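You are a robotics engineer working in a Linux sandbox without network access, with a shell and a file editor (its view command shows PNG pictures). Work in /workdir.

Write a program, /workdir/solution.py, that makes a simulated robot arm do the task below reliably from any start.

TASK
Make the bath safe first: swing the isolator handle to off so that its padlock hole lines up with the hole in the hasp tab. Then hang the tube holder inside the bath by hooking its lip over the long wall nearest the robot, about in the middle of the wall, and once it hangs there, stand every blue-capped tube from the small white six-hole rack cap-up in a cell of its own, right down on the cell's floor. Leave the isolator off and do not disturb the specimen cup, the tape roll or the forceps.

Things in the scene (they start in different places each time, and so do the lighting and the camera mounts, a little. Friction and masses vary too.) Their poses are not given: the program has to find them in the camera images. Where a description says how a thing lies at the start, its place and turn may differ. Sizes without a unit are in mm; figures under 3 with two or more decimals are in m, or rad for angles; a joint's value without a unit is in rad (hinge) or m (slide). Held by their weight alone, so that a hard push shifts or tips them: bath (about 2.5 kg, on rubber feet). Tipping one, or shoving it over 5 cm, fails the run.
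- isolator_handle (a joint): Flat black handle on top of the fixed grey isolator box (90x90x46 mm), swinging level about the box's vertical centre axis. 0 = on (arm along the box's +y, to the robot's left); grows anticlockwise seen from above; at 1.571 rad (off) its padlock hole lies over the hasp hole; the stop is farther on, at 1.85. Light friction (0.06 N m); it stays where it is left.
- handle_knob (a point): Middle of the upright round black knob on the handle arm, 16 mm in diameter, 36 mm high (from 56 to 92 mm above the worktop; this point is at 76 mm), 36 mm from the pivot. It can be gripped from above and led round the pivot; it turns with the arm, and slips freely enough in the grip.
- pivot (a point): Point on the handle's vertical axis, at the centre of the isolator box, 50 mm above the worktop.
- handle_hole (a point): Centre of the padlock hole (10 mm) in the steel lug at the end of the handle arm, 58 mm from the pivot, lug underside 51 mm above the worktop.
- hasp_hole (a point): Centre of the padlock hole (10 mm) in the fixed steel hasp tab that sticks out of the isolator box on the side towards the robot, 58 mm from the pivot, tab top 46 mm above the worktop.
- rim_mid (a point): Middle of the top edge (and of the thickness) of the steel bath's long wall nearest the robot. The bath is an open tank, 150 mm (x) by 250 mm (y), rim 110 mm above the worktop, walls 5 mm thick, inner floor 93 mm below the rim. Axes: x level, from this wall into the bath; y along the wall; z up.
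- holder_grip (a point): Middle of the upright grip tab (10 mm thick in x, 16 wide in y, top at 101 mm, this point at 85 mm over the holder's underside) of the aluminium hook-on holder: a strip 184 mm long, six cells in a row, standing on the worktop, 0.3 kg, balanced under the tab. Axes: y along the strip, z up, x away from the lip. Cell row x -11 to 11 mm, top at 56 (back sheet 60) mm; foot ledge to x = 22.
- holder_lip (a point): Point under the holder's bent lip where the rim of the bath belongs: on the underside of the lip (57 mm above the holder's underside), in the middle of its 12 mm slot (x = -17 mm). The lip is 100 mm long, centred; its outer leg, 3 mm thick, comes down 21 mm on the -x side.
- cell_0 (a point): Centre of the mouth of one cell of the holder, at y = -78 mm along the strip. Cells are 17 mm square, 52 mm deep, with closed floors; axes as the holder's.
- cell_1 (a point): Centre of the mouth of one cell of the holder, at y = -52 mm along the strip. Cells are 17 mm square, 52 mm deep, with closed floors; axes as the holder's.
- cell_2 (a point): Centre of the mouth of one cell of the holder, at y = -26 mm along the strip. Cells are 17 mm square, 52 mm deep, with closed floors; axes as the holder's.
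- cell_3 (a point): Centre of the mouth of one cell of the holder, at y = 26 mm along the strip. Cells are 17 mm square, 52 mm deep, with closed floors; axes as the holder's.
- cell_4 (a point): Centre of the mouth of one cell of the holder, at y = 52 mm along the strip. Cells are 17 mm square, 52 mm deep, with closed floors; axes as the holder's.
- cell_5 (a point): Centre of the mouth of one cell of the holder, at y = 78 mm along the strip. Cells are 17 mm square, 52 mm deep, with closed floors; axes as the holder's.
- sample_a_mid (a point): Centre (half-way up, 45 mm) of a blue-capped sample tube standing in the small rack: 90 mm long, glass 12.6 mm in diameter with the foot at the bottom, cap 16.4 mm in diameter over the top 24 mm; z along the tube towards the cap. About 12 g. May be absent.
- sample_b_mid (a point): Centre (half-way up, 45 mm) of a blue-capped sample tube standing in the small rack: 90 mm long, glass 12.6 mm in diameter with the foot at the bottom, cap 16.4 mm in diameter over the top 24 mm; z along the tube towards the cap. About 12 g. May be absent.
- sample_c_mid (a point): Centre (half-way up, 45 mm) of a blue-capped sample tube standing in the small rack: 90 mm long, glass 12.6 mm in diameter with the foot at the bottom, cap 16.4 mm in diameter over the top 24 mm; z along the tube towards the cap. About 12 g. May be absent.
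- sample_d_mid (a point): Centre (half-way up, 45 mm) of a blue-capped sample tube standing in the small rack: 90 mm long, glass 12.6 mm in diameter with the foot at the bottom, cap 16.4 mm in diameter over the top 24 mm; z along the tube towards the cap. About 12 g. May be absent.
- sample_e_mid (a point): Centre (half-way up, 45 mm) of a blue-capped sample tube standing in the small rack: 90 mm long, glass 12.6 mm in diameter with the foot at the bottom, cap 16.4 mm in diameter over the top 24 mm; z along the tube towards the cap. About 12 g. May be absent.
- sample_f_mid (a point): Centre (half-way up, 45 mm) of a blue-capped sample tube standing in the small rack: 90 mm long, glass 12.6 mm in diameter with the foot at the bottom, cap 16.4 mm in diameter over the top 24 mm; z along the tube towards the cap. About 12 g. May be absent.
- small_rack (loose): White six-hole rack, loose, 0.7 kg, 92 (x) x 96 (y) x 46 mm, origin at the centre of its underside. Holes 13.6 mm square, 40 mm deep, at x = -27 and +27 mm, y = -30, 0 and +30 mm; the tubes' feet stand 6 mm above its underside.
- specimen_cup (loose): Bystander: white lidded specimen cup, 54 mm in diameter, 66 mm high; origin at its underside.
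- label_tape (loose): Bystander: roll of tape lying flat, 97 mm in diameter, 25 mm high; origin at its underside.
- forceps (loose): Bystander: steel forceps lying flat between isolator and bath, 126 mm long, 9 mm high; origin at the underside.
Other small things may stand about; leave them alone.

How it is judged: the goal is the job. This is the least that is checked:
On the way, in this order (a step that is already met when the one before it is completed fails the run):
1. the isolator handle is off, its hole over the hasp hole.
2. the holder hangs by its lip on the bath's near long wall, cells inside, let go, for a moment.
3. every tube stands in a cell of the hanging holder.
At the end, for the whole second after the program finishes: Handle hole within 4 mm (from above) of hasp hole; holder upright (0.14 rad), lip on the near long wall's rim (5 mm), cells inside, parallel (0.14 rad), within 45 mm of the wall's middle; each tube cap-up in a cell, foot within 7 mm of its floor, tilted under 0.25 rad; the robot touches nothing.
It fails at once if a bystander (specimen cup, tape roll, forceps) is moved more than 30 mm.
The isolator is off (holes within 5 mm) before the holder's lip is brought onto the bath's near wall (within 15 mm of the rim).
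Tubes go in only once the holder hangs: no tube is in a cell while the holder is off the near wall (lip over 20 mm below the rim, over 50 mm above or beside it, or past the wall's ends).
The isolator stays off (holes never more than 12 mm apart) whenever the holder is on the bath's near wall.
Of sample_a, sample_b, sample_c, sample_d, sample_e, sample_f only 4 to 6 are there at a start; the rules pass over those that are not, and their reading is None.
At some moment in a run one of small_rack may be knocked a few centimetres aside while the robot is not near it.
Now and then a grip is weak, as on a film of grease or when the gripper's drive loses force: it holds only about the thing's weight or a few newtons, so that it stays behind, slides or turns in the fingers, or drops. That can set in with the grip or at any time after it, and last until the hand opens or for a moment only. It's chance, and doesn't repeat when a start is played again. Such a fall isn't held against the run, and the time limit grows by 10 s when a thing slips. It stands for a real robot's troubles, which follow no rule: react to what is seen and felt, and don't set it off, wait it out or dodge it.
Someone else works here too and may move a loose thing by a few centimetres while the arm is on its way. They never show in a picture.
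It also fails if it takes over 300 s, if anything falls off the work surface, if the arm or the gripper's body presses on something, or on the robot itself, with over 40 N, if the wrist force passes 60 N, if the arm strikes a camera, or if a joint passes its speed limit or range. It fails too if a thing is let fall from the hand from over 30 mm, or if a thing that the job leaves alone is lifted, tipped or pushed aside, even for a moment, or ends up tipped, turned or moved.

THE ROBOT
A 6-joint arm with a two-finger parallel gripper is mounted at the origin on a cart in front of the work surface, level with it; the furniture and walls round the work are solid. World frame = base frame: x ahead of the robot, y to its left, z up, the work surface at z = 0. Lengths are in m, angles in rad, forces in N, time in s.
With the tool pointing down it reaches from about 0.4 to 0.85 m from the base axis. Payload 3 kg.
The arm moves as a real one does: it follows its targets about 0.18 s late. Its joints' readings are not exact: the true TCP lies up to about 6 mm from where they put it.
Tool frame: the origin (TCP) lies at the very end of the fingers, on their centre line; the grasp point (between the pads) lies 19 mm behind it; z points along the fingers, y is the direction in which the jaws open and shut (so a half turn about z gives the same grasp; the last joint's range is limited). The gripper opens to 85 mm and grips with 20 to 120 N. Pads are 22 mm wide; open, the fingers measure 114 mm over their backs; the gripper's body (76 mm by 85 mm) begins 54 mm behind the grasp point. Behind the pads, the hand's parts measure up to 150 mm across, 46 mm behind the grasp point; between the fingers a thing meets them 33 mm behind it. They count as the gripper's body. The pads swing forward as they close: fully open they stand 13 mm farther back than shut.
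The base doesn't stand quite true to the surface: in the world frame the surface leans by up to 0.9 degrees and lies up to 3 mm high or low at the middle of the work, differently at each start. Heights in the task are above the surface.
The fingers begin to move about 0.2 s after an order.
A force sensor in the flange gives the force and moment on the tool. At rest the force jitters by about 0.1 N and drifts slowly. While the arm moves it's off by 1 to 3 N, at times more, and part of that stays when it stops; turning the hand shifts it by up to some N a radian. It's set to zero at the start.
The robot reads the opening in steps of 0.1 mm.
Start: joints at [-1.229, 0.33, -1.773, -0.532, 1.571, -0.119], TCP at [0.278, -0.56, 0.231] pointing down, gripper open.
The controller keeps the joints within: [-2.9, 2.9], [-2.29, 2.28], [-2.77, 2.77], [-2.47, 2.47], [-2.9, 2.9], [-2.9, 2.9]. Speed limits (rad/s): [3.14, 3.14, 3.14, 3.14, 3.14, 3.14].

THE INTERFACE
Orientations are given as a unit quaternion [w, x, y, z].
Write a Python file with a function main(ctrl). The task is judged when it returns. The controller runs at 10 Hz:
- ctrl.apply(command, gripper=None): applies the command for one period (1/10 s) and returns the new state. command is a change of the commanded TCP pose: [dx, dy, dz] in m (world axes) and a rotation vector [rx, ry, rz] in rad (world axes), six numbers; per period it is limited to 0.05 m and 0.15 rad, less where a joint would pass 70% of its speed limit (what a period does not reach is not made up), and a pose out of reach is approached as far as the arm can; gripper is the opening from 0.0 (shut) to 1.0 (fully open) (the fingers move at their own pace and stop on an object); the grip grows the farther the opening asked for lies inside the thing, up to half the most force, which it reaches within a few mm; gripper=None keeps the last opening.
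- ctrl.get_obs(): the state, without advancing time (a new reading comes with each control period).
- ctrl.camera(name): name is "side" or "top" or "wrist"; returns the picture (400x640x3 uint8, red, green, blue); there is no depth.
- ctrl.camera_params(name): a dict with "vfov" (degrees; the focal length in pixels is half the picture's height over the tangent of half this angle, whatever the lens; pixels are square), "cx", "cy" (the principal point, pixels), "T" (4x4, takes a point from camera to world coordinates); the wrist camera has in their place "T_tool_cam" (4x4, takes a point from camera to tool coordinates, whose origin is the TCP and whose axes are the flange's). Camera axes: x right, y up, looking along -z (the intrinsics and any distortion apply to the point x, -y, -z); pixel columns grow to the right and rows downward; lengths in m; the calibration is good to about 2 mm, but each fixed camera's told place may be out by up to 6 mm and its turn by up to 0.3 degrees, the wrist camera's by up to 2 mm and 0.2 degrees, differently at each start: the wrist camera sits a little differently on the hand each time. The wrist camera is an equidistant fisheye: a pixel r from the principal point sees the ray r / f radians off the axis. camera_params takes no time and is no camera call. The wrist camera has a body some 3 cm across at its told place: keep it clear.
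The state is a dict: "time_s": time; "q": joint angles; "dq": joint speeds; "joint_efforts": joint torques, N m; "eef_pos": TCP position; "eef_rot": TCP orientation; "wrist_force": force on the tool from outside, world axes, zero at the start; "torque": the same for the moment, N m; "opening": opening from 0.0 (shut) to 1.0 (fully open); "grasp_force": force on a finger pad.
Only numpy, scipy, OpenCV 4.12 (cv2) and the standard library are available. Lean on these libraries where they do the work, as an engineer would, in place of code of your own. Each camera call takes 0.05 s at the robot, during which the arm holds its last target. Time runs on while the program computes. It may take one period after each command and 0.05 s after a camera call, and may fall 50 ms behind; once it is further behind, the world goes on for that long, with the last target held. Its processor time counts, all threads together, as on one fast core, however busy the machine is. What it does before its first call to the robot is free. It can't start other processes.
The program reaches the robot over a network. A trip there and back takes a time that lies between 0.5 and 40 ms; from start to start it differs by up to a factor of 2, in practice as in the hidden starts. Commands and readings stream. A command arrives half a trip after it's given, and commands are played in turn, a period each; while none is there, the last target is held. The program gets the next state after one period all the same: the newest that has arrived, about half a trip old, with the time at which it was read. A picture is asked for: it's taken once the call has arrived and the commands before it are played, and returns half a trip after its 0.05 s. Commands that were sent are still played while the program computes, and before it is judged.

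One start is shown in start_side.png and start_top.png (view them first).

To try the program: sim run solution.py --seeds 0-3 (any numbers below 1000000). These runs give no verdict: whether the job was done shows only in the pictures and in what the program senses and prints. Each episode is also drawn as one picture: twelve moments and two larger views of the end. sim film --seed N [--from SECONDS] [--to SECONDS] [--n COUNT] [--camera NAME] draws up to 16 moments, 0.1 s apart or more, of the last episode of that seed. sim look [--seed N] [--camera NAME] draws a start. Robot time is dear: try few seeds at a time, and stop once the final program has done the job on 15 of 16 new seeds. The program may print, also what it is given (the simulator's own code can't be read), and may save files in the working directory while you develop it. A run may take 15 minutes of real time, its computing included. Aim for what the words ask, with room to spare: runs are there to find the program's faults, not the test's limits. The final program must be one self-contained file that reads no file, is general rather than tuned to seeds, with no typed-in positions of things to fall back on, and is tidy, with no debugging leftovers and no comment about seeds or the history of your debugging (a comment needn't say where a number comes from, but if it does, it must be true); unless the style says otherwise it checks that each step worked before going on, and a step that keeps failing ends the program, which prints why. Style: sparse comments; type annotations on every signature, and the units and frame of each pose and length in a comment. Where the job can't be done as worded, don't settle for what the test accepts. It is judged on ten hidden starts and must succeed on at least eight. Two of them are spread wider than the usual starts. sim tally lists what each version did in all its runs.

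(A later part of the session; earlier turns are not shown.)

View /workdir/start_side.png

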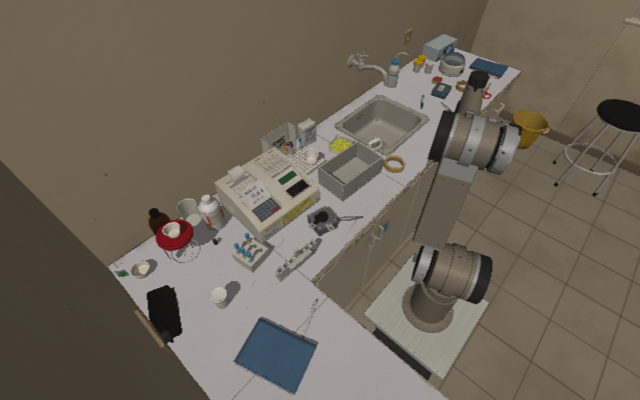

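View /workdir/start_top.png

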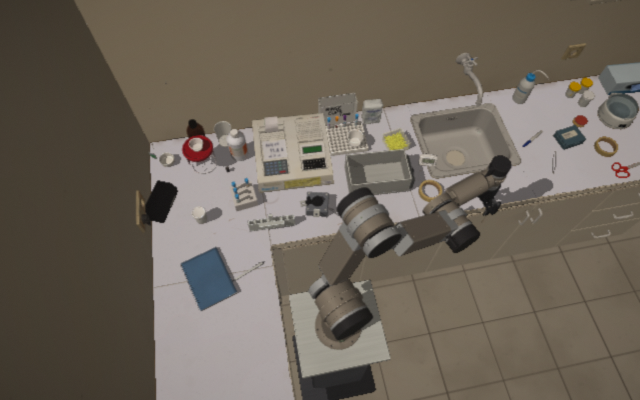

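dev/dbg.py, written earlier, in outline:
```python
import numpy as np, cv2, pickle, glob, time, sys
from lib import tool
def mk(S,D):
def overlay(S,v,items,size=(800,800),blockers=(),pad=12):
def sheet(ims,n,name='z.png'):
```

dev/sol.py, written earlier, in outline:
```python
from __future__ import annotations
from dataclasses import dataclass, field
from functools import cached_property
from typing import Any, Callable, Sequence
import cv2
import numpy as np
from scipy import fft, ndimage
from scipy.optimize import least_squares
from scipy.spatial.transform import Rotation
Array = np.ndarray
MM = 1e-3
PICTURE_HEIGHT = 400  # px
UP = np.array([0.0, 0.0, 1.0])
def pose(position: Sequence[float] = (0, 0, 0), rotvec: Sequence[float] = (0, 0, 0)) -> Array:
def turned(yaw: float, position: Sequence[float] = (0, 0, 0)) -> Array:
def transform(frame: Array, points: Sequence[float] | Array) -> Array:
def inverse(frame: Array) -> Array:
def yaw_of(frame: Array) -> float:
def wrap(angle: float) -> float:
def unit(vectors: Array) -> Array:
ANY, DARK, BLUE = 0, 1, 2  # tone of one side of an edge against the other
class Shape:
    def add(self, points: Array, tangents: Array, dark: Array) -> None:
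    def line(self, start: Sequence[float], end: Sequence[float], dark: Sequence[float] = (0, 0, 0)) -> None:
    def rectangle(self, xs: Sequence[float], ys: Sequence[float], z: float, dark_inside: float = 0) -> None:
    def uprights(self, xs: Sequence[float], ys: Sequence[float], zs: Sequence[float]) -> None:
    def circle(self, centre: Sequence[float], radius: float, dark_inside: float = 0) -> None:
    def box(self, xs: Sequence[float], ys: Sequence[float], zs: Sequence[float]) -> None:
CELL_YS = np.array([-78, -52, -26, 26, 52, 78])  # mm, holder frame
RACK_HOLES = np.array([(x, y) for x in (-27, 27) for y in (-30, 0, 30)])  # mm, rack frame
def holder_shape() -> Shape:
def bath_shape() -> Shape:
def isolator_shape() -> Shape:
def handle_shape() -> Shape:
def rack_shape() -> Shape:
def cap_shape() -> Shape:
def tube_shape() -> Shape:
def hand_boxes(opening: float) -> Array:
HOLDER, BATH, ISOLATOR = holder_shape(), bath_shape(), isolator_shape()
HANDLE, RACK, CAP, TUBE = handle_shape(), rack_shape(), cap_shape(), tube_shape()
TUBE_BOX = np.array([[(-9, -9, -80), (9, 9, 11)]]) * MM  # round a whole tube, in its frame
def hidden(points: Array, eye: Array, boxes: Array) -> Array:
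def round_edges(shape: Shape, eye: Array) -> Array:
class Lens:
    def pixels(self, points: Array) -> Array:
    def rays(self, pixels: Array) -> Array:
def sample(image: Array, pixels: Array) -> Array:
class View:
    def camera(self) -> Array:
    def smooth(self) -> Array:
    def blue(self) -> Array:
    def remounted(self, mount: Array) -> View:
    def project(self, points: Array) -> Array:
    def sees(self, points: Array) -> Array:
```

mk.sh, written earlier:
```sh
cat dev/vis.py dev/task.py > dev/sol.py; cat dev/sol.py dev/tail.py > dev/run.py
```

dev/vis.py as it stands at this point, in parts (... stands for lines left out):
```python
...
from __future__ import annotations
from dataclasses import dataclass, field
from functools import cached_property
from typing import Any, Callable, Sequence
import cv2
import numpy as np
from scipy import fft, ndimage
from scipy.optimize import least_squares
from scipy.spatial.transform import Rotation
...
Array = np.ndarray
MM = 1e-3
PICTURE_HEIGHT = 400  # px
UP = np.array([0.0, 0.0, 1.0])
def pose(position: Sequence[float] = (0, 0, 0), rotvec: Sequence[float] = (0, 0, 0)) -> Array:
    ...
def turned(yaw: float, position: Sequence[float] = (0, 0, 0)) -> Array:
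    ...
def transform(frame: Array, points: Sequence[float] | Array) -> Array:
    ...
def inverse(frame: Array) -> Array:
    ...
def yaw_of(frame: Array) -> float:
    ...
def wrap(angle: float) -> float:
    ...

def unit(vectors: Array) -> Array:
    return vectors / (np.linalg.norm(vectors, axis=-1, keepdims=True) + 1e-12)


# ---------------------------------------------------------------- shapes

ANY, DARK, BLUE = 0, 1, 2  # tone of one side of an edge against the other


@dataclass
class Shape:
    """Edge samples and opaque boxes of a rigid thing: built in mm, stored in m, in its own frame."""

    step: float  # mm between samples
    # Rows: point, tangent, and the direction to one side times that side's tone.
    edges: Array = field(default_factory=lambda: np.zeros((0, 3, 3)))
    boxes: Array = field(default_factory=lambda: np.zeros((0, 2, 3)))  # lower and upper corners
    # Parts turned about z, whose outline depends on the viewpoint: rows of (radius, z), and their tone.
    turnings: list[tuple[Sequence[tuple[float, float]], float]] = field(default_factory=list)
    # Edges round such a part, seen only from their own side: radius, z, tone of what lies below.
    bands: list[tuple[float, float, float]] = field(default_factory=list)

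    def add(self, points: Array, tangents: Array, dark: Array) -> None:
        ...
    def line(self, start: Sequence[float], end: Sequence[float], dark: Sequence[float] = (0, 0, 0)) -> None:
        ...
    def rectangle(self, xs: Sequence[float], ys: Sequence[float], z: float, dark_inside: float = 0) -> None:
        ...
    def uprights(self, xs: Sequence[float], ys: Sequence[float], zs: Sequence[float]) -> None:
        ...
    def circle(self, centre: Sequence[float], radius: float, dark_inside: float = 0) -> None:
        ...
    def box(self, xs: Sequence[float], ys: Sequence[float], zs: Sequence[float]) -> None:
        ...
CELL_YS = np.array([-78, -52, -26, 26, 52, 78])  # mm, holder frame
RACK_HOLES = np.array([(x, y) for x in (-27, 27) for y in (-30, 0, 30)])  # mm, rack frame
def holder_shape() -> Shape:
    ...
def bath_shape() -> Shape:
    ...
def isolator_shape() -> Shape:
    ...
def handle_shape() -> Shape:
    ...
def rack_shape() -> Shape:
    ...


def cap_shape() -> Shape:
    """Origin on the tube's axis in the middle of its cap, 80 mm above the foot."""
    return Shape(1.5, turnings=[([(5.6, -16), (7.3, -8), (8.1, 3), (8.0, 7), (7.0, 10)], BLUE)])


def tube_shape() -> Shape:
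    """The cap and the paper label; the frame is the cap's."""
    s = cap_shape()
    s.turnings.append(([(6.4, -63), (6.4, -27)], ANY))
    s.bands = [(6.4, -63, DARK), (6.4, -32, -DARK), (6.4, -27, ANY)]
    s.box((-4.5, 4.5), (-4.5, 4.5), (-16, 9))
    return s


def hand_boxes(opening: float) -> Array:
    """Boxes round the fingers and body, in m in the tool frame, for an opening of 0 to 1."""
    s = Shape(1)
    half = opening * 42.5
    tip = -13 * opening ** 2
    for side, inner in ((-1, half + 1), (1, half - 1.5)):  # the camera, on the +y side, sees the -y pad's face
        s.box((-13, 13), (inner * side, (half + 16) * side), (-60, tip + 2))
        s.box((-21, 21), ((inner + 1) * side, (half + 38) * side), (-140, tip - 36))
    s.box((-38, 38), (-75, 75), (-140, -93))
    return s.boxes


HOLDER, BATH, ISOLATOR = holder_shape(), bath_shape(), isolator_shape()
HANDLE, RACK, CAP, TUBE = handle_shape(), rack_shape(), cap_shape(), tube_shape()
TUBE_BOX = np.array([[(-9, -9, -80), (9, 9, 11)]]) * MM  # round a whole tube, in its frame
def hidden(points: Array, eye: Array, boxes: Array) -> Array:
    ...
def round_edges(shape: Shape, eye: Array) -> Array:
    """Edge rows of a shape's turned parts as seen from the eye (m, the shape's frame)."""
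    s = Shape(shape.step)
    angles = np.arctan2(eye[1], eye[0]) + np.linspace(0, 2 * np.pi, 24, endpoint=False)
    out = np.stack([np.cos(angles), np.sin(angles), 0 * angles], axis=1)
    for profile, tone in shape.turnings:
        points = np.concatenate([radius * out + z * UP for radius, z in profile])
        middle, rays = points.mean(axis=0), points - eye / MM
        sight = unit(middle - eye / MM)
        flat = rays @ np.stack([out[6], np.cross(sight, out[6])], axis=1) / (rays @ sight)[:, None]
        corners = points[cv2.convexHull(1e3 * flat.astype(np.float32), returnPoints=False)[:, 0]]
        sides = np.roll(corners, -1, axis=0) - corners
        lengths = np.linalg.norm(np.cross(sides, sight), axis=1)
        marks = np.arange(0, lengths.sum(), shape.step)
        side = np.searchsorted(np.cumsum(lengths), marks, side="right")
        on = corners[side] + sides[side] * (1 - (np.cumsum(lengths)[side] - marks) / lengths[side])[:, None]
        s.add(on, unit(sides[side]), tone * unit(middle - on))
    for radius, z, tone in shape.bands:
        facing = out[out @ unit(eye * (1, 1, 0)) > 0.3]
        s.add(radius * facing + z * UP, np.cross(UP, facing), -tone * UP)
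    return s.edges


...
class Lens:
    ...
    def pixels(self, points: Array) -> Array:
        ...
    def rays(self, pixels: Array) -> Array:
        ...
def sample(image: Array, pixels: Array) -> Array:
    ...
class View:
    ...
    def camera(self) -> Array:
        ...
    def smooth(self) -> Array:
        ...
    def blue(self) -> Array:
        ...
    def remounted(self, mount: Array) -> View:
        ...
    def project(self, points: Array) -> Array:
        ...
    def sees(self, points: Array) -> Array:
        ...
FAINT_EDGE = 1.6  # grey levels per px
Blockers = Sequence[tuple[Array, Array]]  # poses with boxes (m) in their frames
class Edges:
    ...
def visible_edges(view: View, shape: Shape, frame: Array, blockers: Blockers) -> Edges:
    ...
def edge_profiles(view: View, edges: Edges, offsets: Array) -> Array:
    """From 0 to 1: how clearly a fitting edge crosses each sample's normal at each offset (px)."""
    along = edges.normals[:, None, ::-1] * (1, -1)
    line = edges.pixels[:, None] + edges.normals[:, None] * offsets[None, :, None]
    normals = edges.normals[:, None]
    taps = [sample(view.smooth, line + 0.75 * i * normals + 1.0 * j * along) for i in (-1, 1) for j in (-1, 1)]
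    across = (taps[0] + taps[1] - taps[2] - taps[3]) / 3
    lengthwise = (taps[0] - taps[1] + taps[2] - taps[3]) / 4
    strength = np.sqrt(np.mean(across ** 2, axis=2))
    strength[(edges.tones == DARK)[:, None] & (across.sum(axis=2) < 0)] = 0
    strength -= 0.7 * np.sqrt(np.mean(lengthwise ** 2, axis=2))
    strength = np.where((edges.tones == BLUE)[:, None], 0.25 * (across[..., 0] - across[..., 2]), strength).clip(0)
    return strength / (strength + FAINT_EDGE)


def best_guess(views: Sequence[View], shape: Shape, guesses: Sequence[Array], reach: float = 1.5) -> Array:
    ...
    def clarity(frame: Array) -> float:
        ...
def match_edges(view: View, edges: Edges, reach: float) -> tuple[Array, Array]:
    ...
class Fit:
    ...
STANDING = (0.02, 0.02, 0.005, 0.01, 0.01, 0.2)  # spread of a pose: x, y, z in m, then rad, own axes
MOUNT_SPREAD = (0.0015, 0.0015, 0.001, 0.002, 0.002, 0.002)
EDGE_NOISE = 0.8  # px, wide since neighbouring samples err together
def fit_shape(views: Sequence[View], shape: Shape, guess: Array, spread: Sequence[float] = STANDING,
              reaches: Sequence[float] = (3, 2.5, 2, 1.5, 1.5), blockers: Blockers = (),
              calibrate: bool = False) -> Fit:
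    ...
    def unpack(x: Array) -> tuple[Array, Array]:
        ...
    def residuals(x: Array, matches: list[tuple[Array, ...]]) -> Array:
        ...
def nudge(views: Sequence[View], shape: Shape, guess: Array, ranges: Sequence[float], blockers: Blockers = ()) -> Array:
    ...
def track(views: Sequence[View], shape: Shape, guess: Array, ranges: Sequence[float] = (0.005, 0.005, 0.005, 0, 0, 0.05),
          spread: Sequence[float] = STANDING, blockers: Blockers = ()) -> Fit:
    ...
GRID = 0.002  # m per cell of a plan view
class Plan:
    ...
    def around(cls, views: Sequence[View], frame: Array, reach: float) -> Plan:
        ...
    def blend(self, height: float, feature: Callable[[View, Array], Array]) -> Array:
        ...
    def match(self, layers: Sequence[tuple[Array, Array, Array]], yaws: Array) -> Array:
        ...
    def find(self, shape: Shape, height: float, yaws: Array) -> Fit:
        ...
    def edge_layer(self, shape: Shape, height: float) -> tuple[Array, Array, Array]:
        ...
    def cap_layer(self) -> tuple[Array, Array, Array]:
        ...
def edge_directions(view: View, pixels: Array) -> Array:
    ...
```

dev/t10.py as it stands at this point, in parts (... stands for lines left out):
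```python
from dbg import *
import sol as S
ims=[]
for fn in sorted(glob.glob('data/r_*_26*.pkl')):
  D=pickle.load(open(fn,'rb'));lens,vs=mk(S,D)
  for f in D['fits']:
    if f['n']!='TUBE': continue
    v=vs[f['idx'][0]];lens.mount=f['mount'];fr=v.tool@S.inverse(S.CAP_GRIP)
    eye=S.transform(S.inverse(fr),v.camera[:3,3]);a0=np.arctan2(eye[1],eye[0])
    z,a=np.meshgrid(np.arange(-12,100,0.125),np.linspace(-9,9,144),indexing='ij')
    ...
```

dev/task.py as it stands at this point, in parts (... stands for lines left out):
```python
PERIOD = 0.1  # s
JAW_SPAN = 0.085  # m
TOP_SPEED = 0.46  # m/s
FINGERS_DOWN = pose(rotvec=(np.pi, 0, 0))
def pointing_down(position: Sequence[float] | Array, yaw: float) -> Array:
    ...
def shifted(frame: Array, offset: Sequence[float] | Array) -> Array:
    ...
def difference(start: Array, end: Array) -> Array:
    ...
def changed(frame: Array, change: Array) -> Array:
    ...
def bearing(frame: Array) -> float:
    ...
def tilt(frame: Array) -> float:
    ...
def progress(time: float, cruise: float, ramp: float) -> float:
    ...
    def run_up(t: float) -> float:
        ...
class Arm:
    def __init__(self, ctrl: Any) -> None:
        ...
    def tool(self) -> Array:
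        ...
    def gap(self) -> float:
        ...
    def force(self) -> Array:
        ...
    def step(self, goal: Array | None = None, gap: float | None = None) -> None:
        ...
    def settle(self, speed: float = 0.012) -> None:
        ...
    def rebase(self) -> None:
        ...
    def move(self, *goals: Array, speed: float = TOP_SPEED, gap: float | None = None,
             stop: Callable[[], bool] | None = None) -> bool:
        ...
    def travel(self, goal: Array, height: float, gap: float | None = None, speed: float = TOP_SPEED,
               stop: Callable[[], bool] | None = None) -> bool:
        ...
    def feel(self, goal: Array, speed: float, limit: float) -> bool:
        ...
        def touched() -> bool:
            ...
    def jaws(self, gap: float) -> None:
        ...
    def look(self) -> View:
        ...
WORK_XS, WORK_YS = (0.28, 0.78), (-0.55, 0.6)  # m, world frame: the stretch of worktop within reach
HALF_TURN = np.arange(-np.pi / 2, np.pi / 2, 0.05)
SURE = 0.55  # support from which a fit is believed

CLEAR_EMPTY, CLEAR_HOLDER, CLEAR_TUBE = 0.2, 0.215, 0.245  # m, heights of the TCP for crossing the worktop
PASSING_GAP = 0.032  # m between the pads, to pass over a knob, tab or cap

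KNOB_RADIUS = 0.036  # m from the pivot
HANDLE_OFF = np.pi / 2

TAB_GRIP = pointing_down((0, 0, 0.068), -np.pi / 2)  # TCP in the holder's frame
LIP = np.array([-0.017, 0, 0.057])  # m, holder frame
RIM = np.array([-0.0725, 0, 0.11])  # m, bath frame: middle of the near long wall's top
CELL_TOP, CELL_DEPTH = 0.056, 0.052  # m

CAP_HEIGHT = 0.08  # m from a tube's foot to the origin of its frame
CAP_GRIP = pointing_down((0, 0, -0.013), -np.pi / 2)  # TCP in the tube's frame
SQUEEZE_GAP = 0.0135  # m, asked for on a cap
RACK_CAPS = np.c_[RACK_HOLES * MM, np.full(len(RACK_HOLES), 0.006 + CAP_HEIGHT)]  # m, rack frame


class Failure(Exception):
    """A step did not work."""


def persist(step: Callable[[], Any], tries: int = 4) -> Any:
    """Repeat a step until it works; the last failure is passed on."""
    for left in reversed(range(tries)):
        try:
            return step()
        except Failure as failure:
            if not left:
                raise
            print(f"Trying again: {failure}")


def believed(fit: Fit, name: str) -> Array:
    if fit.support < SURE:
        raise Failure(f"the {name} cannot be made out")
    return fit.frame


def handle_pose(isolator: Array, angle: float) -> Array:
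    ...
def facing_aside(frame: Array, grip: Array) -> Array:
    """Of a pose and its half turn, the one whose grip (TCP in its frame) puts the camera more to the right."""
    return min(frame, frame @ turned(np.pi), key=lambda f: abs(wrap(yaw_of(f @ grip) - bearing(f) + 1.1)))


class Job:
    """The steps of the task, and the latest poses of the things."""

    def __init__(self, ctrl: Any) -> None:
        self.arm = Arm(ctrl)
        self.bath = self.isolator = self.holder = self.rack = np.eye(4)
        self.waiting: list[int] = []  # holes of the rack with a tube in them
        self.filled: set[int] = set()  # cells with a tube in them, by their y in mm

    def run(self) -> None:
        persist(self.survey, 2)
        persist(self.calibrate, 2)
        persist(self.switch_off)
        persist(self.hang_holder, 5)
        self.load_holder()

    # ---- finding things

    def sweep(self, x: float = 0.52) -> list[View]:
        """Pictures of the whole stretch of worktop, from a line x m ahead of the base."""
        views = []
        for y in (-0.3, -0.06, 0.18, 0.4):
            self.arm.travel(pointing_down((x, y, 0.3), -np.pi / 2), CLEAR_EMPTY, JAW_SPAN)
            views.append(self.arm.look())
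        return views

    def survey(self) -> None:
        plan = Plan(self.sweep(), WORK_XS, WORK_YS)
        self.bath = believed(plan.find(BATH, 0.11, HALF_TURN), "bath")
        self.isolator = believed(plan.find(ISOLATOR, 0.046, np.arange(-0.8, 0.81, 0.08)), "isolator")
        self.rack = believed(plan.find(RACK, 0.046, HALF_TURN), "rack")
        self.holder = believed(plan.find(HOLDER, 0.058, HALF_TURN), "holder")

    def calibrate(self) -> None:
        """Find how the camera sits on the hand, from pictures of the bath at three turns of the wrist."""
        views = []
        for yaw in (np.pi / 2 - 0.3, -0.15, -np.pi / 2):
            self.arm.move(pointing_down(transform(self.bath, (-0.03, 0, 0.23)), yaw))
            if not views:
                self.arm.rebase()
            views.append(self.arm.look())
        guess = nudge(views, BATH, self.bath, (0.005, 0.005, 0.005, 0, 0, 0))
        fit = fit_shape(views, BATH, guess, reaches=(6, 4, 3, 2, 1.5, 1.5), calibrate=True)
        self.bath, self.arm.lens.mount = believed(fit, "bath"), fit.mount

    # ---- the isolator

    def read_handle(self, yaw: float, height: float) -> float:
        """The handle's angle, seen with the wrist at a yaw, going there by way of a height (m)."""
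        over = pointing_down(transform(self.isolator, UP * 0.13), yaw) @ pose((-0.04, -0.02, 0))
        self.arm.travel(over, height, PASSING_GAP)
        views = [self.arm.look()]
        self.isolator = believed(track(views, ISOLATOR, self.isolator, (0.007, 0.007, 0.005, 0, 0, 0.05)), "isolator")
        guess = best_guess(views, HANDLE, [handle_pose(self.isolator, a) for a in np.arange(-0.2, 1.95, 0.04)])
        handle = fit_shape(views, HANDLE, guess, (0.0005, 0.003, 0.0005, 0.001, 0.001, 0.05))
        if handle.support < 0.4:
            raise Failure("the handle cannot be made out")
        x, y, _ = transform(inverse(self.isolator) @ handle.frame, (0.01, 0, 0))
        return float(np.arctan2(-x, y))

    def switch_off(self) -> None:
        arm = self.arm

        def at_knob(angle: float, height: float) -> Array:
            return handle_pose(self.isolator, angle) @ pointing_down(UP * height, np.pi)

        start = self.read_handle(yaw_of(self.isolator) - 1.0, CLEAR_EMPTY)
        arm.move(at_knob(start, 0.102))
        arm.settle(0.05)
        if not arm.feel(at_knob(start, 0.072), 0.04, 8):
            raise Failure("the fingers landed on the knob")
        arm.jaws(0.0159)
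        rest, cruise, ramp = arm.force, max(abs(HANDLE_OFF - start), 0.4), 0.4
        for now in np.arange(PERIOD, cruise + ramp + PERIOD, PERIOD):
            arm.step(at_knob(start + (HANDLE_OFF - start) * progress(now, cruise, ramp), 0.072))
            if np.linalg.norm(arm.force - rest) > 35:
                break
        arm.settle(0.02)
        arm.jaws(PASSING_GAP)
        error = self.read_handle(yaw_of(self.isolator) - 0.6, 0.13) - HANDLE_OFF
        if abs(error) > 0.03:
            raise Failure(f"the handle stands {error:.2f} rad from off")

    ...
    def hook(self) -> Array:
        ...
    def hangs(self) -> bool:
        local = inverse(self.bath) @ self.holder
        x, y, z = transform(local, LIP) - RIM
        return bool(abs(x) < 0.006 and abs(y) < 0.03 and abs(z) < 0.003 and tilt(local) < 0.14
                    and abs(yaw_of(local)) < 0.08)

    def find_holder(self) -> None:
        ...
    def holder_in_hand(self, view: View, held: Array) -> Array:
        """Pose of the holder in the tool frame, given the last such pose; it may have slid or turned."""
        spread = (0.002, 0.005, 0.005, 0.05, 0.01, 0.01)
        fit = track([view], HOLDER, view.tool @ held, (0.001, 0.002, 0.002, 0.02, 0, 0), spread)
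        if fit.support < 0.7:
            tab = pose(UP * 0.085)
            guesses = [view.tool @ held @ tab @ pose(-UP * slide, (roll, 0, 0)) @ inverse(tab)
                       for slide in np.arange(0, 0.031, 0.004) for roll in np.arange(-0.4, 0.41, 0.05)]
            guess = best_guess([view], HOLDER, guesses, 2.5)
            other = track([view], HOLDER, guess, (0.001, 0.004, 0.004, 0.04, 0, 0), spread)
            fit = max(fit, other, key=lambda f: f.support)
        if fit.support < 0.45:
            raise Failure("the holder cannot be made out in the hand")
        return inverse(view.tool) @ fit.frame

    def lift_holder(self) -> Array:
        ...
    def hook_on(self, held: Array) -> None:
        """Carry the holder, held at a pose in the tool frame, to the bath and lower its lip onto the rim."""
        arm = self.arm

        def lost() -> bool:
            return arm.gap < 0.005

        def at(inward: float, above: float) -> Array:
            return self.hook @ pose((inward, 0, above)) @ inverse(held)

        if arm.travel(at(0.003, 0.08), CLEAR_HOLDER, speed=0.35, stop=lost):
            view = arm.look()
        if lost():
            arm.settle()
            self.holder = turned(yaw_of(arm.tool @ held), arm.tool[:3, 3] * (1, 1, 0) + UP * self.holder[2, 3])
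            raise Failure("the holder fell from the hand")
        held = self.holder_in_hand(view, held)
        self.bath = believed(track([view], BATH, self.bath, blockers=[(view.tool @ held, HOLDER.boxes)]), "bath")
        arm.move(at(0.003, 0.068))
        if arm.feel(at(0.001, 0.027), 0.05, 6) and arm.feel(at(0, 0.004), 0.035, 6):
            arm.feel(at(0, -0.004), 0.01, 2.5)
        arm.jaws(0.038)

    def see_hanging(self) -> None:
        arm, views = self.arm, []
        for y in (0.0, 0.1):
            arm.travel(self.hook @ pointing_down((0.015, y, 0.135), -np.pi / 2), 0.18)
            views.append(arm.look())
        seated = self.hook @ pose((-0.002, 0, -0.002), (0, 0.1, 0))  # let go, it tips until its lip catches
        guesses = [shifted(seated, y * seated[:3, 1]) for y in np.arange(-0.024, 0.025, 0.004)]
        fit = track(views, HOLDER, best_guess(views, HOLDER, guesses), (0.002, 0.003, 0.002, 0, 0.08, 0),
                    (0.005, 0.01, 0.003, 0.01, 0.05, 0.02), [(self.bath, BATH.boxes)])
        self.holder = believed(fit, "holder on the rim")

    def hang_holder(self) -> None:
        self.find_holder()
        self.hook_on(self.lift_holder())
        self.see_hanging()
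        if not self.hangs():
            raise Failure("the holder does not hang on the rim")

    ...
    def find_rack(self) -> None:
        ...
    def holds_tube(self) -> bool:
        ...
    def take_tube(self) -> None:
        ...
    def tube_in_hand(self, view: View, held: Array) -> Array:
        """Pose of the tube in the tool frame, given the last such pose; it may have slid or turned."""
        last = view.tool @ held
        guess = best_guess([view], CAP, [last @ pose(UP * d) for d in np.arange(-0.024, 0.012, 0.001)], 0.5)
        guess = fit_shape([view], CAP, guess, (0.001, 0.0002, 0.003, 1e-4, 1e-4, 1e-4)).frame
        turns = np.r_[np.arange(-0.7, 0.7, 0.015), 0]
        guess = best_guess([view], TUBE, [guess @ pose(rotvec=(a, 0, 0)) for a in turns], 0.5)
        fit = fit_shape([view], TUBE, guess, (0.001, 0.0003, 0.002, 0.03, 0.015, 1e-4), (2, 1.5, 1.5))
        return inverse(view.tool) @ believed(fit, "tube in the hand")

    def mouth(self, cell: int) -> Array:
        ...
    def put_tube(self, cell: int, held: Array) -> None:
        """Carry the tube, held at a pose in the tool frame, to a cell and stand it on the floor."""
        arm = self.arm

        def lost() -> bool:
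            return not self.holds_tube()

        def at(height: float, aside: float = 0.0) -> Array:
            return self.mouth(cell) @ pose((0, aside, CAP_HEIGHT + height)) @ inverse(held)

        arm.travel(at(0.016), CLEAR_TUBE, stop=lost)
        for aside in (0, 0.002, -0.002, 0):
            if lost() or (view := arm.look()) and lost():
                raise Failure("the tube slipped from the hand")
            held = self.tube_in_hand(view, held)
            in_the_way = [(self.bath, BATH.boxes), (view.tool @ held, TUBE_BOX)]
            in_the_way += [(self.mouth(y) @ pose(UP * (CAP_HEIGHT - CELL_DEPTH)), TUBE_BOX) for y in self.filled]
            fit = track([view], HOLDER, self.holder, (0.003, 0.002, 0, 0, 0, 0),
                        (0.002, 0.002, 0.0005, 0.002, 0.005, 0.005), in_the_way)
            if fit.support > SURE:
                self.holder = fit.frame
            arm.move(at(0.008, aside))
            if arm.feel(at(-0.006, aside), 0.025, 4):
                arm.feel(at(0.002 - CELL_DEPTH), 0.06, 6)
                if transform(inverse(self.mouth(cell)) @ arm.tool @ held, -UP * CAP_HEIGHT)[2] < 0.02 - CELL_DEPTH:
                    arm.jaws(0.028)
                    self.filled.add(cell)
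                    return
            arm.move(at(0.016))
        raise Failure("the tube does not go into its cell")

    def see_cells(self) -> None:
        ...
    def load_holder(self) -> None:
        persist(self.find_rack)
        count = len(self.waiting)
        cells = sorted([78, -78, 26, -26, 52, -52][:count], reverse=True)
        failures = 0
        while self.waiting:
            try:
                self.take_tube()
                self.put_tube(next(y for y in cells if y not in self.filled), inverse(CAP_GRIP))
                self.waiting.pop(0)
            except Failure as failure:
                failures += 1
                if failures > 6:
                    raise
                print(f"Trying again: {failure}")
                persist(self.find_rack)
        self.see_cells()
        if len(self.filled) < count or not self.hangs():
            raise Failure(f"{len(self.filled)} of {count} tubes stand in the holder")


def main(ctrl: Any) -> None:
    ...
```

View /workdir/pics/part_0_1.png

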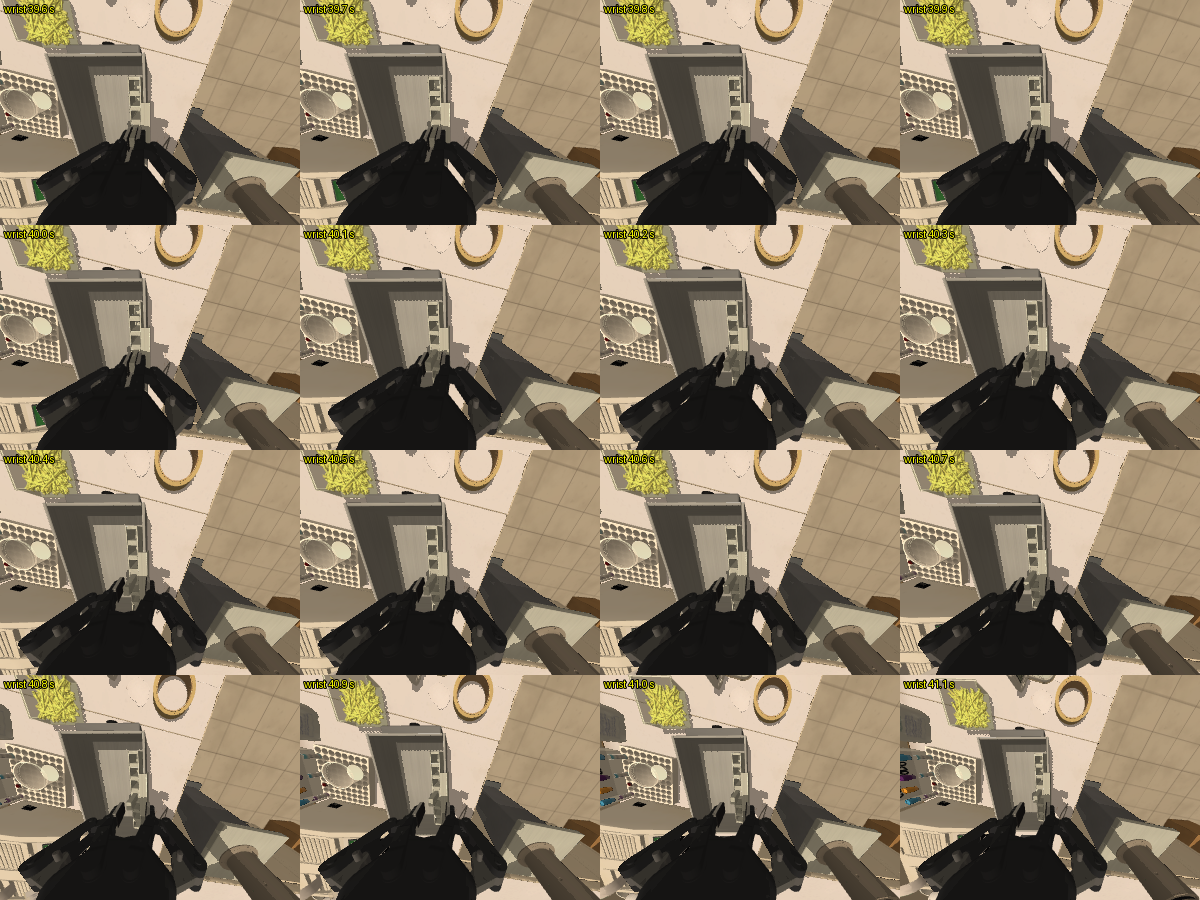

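```bash
cd /workdir && python3 - <<'E'
s=open('dev/vis.py').read()
s=s.replace("ANY, DARK, BLUE = 0, 1, 2  #","ANY, DARK, BLUE, WARM = 0, 1, 2, 3  #")
s=s.replace('''    # Edges round such a part, seen only from their own side: radius, z, tone of what lies below.
    bands: list[tuple[float, float, float]] = field(default_factory=list)
''','')
a=s.index("    for radius, z, tone in shape.bands");b=s.index("    return s.edges")
s=s[:a]+s[b:]
a=s.index("def tube_shape");b=s.index("def hand_boxes")
s=s[:a]+'''def tube_shape() -> Shape:
    """The cap, and the red or amber liquid in the foot below the label; the frame is the cap's."""
    s = cap_shape()
    s.turnings.append(([(5.3, -78.2), (5.3, -58)], WARM))
    s.box((-6.5, 6.5), (-6.5, 6.5), (-63, -27))
    return s


'''+s[b:]
s=s.replace('''    strength = np.where((edges.tones == BLUE)[:, None], 0.25 * (across[..., 0] - across[..., 2]), strength).clip(0)
''','''    blue, warm = edges.tones == BLUE, edges.tones == WARM
    strength[blue] = 0.25 * (across[blue, :, 0] - across[blue, :, 2])
    if warm.any():
        outside, inside = (np.log(taps[i][warm] + taps[i + 1][warm] + 20) @ (1, -1, 0) for i in (0, 2))
        strength[warm] = 35 * (inside - outside)
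    strength = strength.clip(0)
''')
open('dev/vis.py','w').write(s)
E
sh dev/mk.sh; cat > dev/t11.py <<'E'
from dbg import *
import sol as S
ims=[];J=S.Job.__new__(S.Job);S.SURE=0
for fn in sorted(glob.glob('data/r_*_26*.pkl')):
  D=pickle.load(open(fn,'rb'));lens,vs=mk(S,D)
  bath=[f for f in D['fits'] if f['n']=='BATH'][-1]['frame']
  for f in D['fits']:
    lens.mount=f['mount'];V=[vs[i] for i in f['idx']]
    if f['n']=='HOLDER' and S.tilt(f['frame'])>.09 and f['support']>.7 and V[0].opening>.25:
        b=S.fit_shape(V,S.BATH,bath,blockers=[(f['frame'],S.HOLDER.boxes)])
        h=S.fit_shape(V,S.HOLDER,f['frame'],(.01,.01,.005,.02,.1,.02),blockers=[(bath,S.BATH.boxes)])
        l=S.inverse(b.frame)@h.frame;print(fn,f['idx'],(S.transform(l,S.LIP)-S.RIM)*1e3,show(l),b.support,h.support)
    if f['n']!='TUBE': continue
    v=V[0];h=J.tube_in_hand(v,S.inverse(S.CAP_GRIP));print('   ',f['idx'],show(S.CAP_GRIP@h),S.transform(S.CAP_GRIP@h,(0,0,-.08))*1000,S.fit_shape([v],S.TUBE,v.tool@h,[1e-5]*6).support)
    ims.append(overlay(S,v,[(S.TUBE,v.tool@h)],(280,700),pad=4))
sheet(ims,7)
E
python3 dev/t11.py
```

View /workdir/z.png

```text
data/r_145192_26955.pkl [13, 14] [ 3.8663 -0.7847 -2.1257] [-58.1386  -0.1467  49.3299   0.0106   0.1124   0.0035] 0.9445910290237467 0.8577981651376146
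    [17] [-0.0449  0.0535 -0.109   0.0121  0.0022  0.    ] [ -0.2185   1.0215 -80.1029] 0.925
    [21] [ 0.1074 -0.0143  0.0013  0.0076 -0.0029 -0.    ] [  0.3356   0.594  -79.9961] 0.85
    [23] [ 0.0121  0.0103  0.6195  0.0096 -0.004  -0.    ] [  0.3325   0.7822 -79.3761] 0.875
    [25] [ 0.1443  0.0443  0.3746 -0.0027 -0.0005  0.    ] [  0.1807  -0.1712 -79.6251] 0.926829268292683
    [27] [ 0.1756  0.0406 -0.0555 -0.0029  0.001  -0.    ] [  0.0944  -0.1941 -80.0551] 0.975609756097561
    [28] [ 0.1836  0.0407 -0.0454 -0.0032  0.0007 -0.    ] [  0.1295  -0.2175 -80.045 ] 0.8780487804878049
data/r_145192_26955.pkl [30] [ 3.7544 -0.2353 -1.0571] [-59.3735  -0.3022  50.2048  -0.0008   0.1316  -0.0021] 0.9893048128342246 0.8049645390070922
data/r_336343_26827.pkl [13, 14] [ 3.8616 -0.5027 -1.6285] [-59.378   -0.5159  49.6157  -0.0003   0.1335   0.0004] 0.970108695652174 0.8387978142076503
    [17] [ 0.3157  0.0509  0.2164  0.0001 -0.0047 -0.    ] [  0.6933   0.0628 -79.7827] 0.975609756097561
    [18] [ 0.3188  0.0498  0.1987  0.0001 -0.0056 -0.    ] [  0.7665   0.0547 -79.8   ] 0.975609756097561
    [22] [ 0.3264 -0.0272  0.2012 -0.0039 -0.0032  0.    ] [  0.5808  -0.3393 -79.7978] 0.8780487804878049
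data/r_933497_26955.pkl [13, 14] [ 3.6756 -0.768  -0.7046] [-59.6607  -1.1753  50.5258  -0.0067   0.1352  -0.0025] 0.9456521739130435 0.8977900552486188
data/r_933497_26955.pkl [19, 20] [ 3.712  -1.1956 -1.3331] [-58.676   -1.1738  50.0516   0.0006   0.119   -0.0011] 0.93717277486911 0.8416666666666667
    [23] [ 0.223   0.0428  0.6693 -0.0017  0.0043 -0.    ] [ -0.1243  -0.0893 -79.3298] 0.9
    [25] [ 0.6165  0.0053 -0.1023 -0.0041  0.0032 -0.    ] [  0.3571  -0.3194 -80.1012] 0.926829268292683
    [27] [ 0.7214  0.004  -0.5022 -0.0079  0.0024 -0.    ] [  0.5284  -0.631  -80.4994] 0.9024390243902439
    [29] [ 1.0497 -0.0166 -1.9134 -0.0044  0.0009 -0.    ] [  0.9737  -0.3706 -81.9126] 0.926829268292683
data/r_933497_26955.pkl [30] [ 3.7546 -0.9902 -0.3476] [-59.7369  -1.5745  50.8603  -0.0098   0.1378  -0.0029] 0.9617486338797814 0.7588652482269503
```

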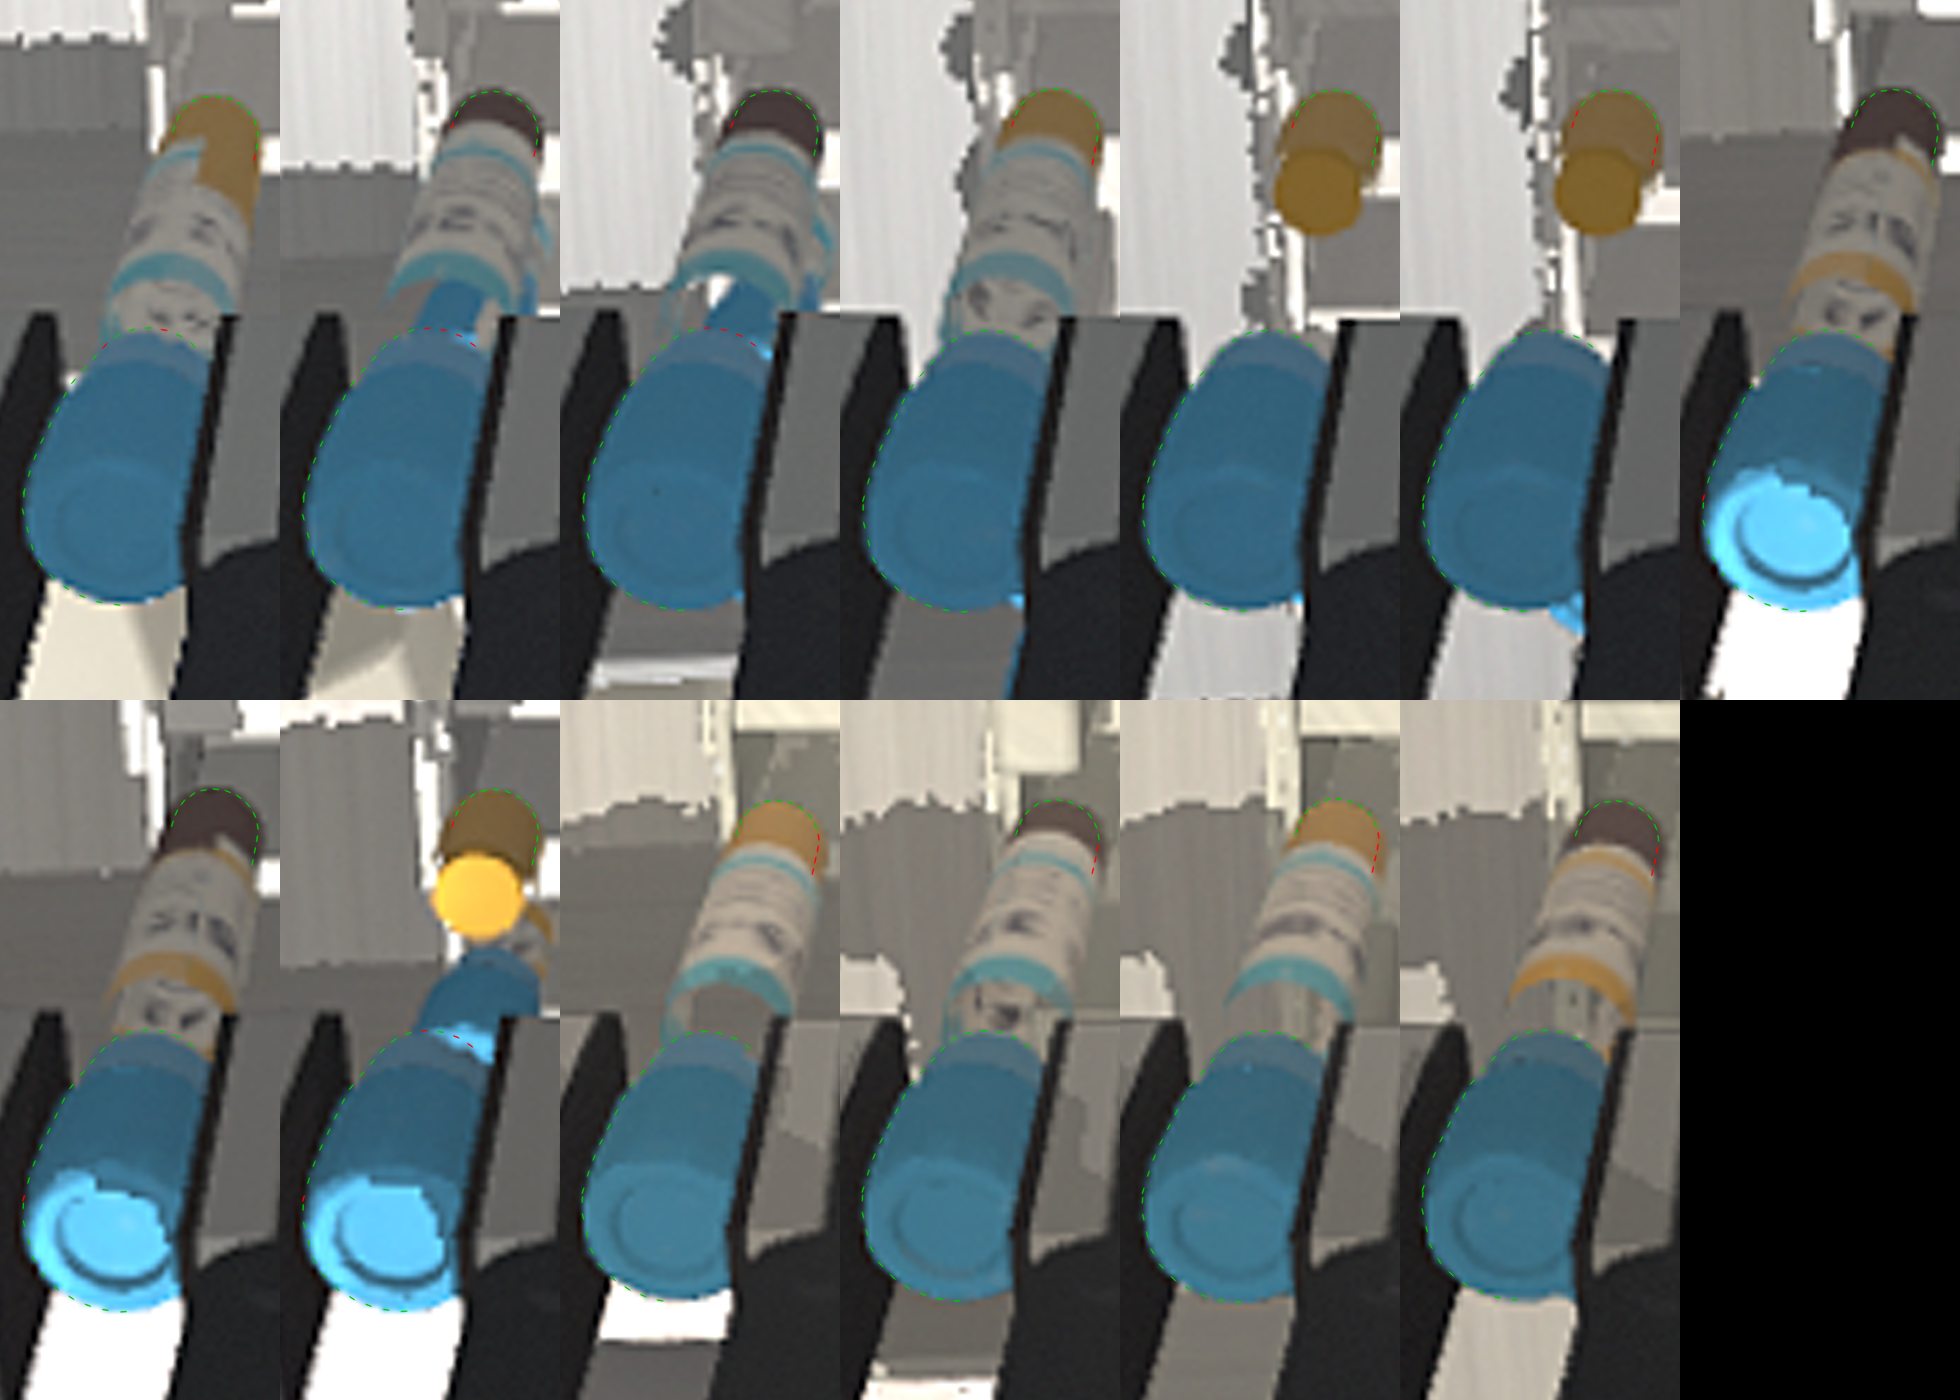

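```bash
cd /workdir && python3 - <<'E'
s=open('dev/task.py').read()
def rep(a,b,new):
    global s
    i=s.index(a);j=s.index(b,i);s=s[:i]+new+s[j:]
s=s.replace("for y in (-0.3, -0.06, 0.18, 0.4)","for y in (-0.37, -0.11, 0.15, 0.41)")
s=s.replace('''def persist(''','''class Stuck(Exception):
    """A step did not work, and trying again could do harm."""


def persist(''')
s=s.replace('''def believed(fit: Fit, name: str) -> Array:
    if fit.support < SURE:''','''def believed(fit: Fit, name: str, support: float = SURE) -> Array:
    if fit.support < support:''')
s=s.replace("    except Failure as failure:\n        print(f\"Stopped","    except (Failure, Stuck) as failure:\n        print(f\"Stopped")
rep("        guess = nudge(views, BATH, self.bath","    # ---- the isolator",'''        guess = Plan.around(views, self.bath, 0.22).find(BATH, 0.11, yaw_of(self.bath) + np.arange(-0.2, 0.21, 0.04))
        fit = fit_shape(views, BATH, guess.frame, reaches=(6, 4, 3, 2, 1.5, 1.5), calibrate=True)
        self.bath, self.arm.lens.mount = believed(fit, "bath", 0.8), fit.mount
        self.isolator = self.levelled(self.isolator)

    def levelled(self, frame: Array) -> Array:
        """The pose set upright on the worktop, whose lean the bath shows."""
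        return shifted(self.bath @ turned(yaw_of(frame) - yaw_of(self.bath)), frame[:3, 3] - self.bath[:3, 3])

''')
s=s.replace('''track(views, ISOLATOR, self.isolator, (0.007, 0.007, 0.005, 0, 0, 0.05)), "isolator")''','''track(views, ISOLATOR, self.isolator, (0.007, 0.007, 0.006, 0, 0, 0.05),
                                       (0.01, 0.01, 0.004, 0.003, 0.003, 0.1)), "isolator")''')
s=s.replace('''        handle = fit_shape(views, HANDLE, guess, (0.0005, 0.003, 0.0005, 0.001, 0.001, 0.05))
        if handle.support < 0.4:
            raise Failure("the handle cannot be made out")
        x, y, _ = transform(inverse(self.isolator) @ handle.frame, (0.01, 0, 0))''','''        fit = fit_shape(views, HANDLE, guess, (0.0005, 0.003, 0.0005, 0.001, 0.001, 0.05))
        x, y, _ = transform(inverse(self.isolator) @ believed(fit, "handle", 0.4), (0.01, 0, 0))''')
s=s.replace("(HANDLE_OFF - start) * progress","(HANDLE_OFF + KNOB_PLAY - start) * progress")
s=s.replace("HANDLE_OFF = np.pi / 2\n","HANDLE_OFF = np.pi / 2\nKNOB_PLAY = 0.01  # by which the handle trails the fingers\n")
s=s.replace("and tilt(local) < 0.14","and tilt(local) < 0.16").replace("abs(z) < 0.003","abs(z) < 0.004")
s=s.replace('''        spread = (0.002, 0.005, 0.005, 0.05, 0.01, 0.01)
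        fit = track([view], HOLDER, view.tool @ held, (0.001, 0.002, 0.002, 0.02, 0, 0), spread)
''','''        fit = track([view], HOLDER, view.tool @ held, (0.001, 0.002, 0.002, 0, 0, 0),
                    (0.001, 0.002, 0.002, 0.006, 0.003, 0.005))
''')
s=s.replace('''(0.001, 0.004, 0.004, 0.04, 0, 0), spread)''','''(0.001, 0.004, 0.004, 0.04, 0, 0),
                          (0.001, 0.005, 0.005, 0.05, 0.003, 0.005))''')
s=s.replace('''        if fit.support < 0.45:
            raise Failure("the holder cannot be made out in the hand")
        return inverse(view.tool) @ fit.frame''','''        return inverse(view.tool) @ believed(fit, "holder in the hand", 0.45)''')
rep("        if arm.travel(at(0.003, 0.08), CLEAR_HOLDER","    def see_hanging",'''        def lower() -> None:
            nonlocal held
            if not arm.travel(at(0.003, 0.08), CLEAR_HOLDER, speed=0.35, stop=lost):
                return
            view = arm.look()
            if lost():
                return
            held = self.holder_in_hand(view, held)
            fit = track([view], BATH, self.bath, blockers=[(view.tool @ held, HOLDER.boxes)])
            self.bath = believed(fit, "bath", 0.75)
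            arm.move(at(0.003, 0.068))
            if not (arm.feel(at(0.001, 0.027), 0.05, 6) and arm.feel(at(-0.001, 0.003), 0.035, 6)):
                raise Failure("the holder does not slip over the wall")
            # With its back against the wall it stays upright; from farther in it would swing and slide.
            arm.feel(at(-0.006, 0.003), 0.006, 1.2)
            arm.feel(shifted(arm.target, -UP * 0.008), 0.005, 2)

        try:
            persist(lower, 3)
        except Failure as failure:
            raise Stuck(failure) from None
        if lost():
            arm.settle()
            self.holder = turned(yaw_of(arm.tool @ held), arm.tool[:3, 3] * (1, 1, 0) + UP * self.holder[2, 3])
            raise Failure("the holder fell from the hand")
        for gap in np.linspace(0.007, 0.012, 6):
            arm.step(gap=gap)
        arm.jaws(0.038)

''')
rep("        seated = self.hook @","    def hang_holder",'''        # It hangs anywhere between upright and tipped about its lower edge until the lip catches.
        guesses = [self.hook @ pose((-0.0035, y, -0.015 * lean), (0, lean, 0))
                   for y in np.arange(-0.012, 0.013, 0.004) for lean in np.arange(0, 0.14, 0.025)]
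        fit = track(views, HOLDER, best_guess(views, HOLDER, guesses), (0.002, 0.003, 0.002, 0, 0, 0),
                    (0.003, 0.01, 0.003, 0.01, 0.03, 0.02), [(self.bath, BATH.boxes)])
        self.holder = believed(fit, "holder on the rim")

''')
s=s.replace('''        turns = np.r_[np.arange(-0.7, 0.7, 0.015), 0]
        guess = best_guess([view], TUBE, [guess @ pose(rotvec=(a, 0, 0)) for a in turns], 0.5)
        fit = fit_shape([view], TUBE, guess, (0.001, 0.0003, 0.002, 0.03, 0.015, 1e-4), (2, 1.5, 1.5))
        return inverse(view.tool) @ believed(fit, "tube in the hand")''','''        guess = best_guess([view], TUBE, [guess @ pose(rotvec=(a, 0, 0)) for a in np.arange(-0.7, 0.7, 0.0125)], 0.5)
        fit = fit_shape([view], TUBE, guess, (0.001, 0.0003, 0.002, 0.03, 0.015, 1e-4), (2, 1.5, 1.5))
        return inverse(view.tool) @ fit.frame if fit.support > SURE else held''')
s=s.replace("arm.travel(at(0.016), CLEAR_TUBE, stop=lost)","arm.travel(at(0.055), CLEAR_TUBE, stop=lost)")
s=s.replace('''            arm.move(at(0.008, aside))
            if arm.feel(at(-0.006, aside), 0.025, 4):''','''            arm.move(at(0.055) if aside == 0 else at(0.016), at(0.01, aside))
            if arm.feel(at(-0.005, aside), 0.025, 4):''')
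s=s.replace('raise Failure("the tube does not go into its cell")','raise Stuck("the tube does not go into its cell")')
s=s.replace('''                print(f"Trying again: {failure}")
                persist(self.find_rack)''','''                print(f"Trying again: {failure}")
                if np.linalg.norm(self.arm.tool[:2, 3] - self.holder[:2, 3]) < 0.2:
                    self.see_cells()
                persist(self.find_rack)''')
open('dev/task.py','w').write(s)
E
sh dev/mk.sh; time sim run dev/run.py --seeds 2-5
```

```text
seed 2: ran (114.53 s, 2.82 s of it while the program computed)
  peaks (forces smoothed over 0.04 s; joint_speed as a share of its limit): {'wrist_N': 4.96, 'joint_speed': 0.64}; upsets: ['holder was moved 19 mm at 27.9 s', 'small_rack knocked at 51.3 s']
  printed:
    18.4 handle 0.104
    26.1 handle 1.555
    43.8 hang lip [ 4.421 -0.04  -0.41 ] tilt 0.135
    60.3 Trying again: the rack or its tube is not where it was
    113.0 hang lip [ 4.506 -0.465  0.249] tilt 0.137
    113.0 Done: the isolator is off, the holder hangs and every tube stands in a cell.
    data/r_336343_27650 real 485 s 29 pictures; weak ['66.2(+1.4):7.0N/16.0', '66.3(+1.5):1.9N/16.2', '66.4(+1.6):1.7N/16.2', '66.5(+1.7):1.6N/16.2', '66.6(+1.8):1.6N/16.2', '66.7(+1.9):1.6N/16.2', '66.8(+2.0):1.6N/16.2', '66.9(+2.1):1.6N/16.2'] 58
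seed 3: ran (76.8 s, 2.43 s of it while the program computed)
  peaks (forces smoothed over 0.04 s; joint_speed as a share of its limit): {'wrist_N': 27.37, 'joint_speed': 0.68}; upsets: ['holder was moved 25 mm at 17.5 s', 'small_rack knocked at 41.7 s']
  printed:
    18.3 handle 0.261
    25.7 handle 1.576
    43.9 hang lip [-2.193 -2.388  1.261] tilt 0.029
    75.5 Stopped: the tube does not go into its cell.
    data/r_400383_27476 real 310 s 23 pictures; weak [] 0
seed 4: ran (109.53 s, 2.58 s of it while the program computed)
  peaks (forces smoothed over 0.04 s; joint_speed as a share of its limit): {'wrist_N': 9.55, 'joint_speed': 0.62}
  printed:
    18.0 handle 0.311
    25.2 handle 1.562
    42.9 hang lip [ 4.491  0.266 -1.054] tilt 0.126
    108.0 hang lip [ 4.523  0.349 -1.15 ] tilt 0.140
    108.0 Done: the isolator is off, the holder hangs and every tube stands in a cell.
    data/r_975494_27613 real 448 s 27 pictures; weak [] 0
seed 5: ran (103.53 s, 2.48 s of it while the program computed)
  peaks (forces smoothed over 0.04 s; joint_speed as a share of its limit): {'wrist_N': 7.85, 'joint_speed': 0.61}; upsets: ['small_rack knocked at 24.4 s']
  printed:
    18.4 handle 0.016
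    26.2 handle 1.567
    44.0 hang lip [-1.882 -0.156  0.636] tilt 0.031
    62.9 Trying again: the tube slipped from the hand
    102.0 hang lip [ 4.596  0.241 -1.918] tilt 0.036
    102.0 Done: the isolator is off, the holder hangs and every tube stands in a cell.
    data/r_380940_27627 real 462 s 27 pictures; weak ['62.1(+0.5):22.3N/15.4', '62.2(+0.6):0.9N/16.2', '62.3(+0.7):0.6N/16.2', '62.4(+0.8):0.8N/16.3', '62.5(+0.9):0.6N/16.6', '62.6(+1.0):0.6N/16.6', '62.7(+1.1):0.0N/14.1', '62.8(+1.2):0.0N/13.5'] 63
seed 2 drawn, picture: /workdir/pics/film_20_2.png
seed 3 drawn, picture: /workdir/pics/film_20_3.png
seed 4 drawn, picture: /workdir/pics/film_20_4.png
seed 5 drawn, picture: /workdir/pics/film_20_5.png
4 run

real	8m50.320s
user	0m0.100s
sys	0m0.018s
```

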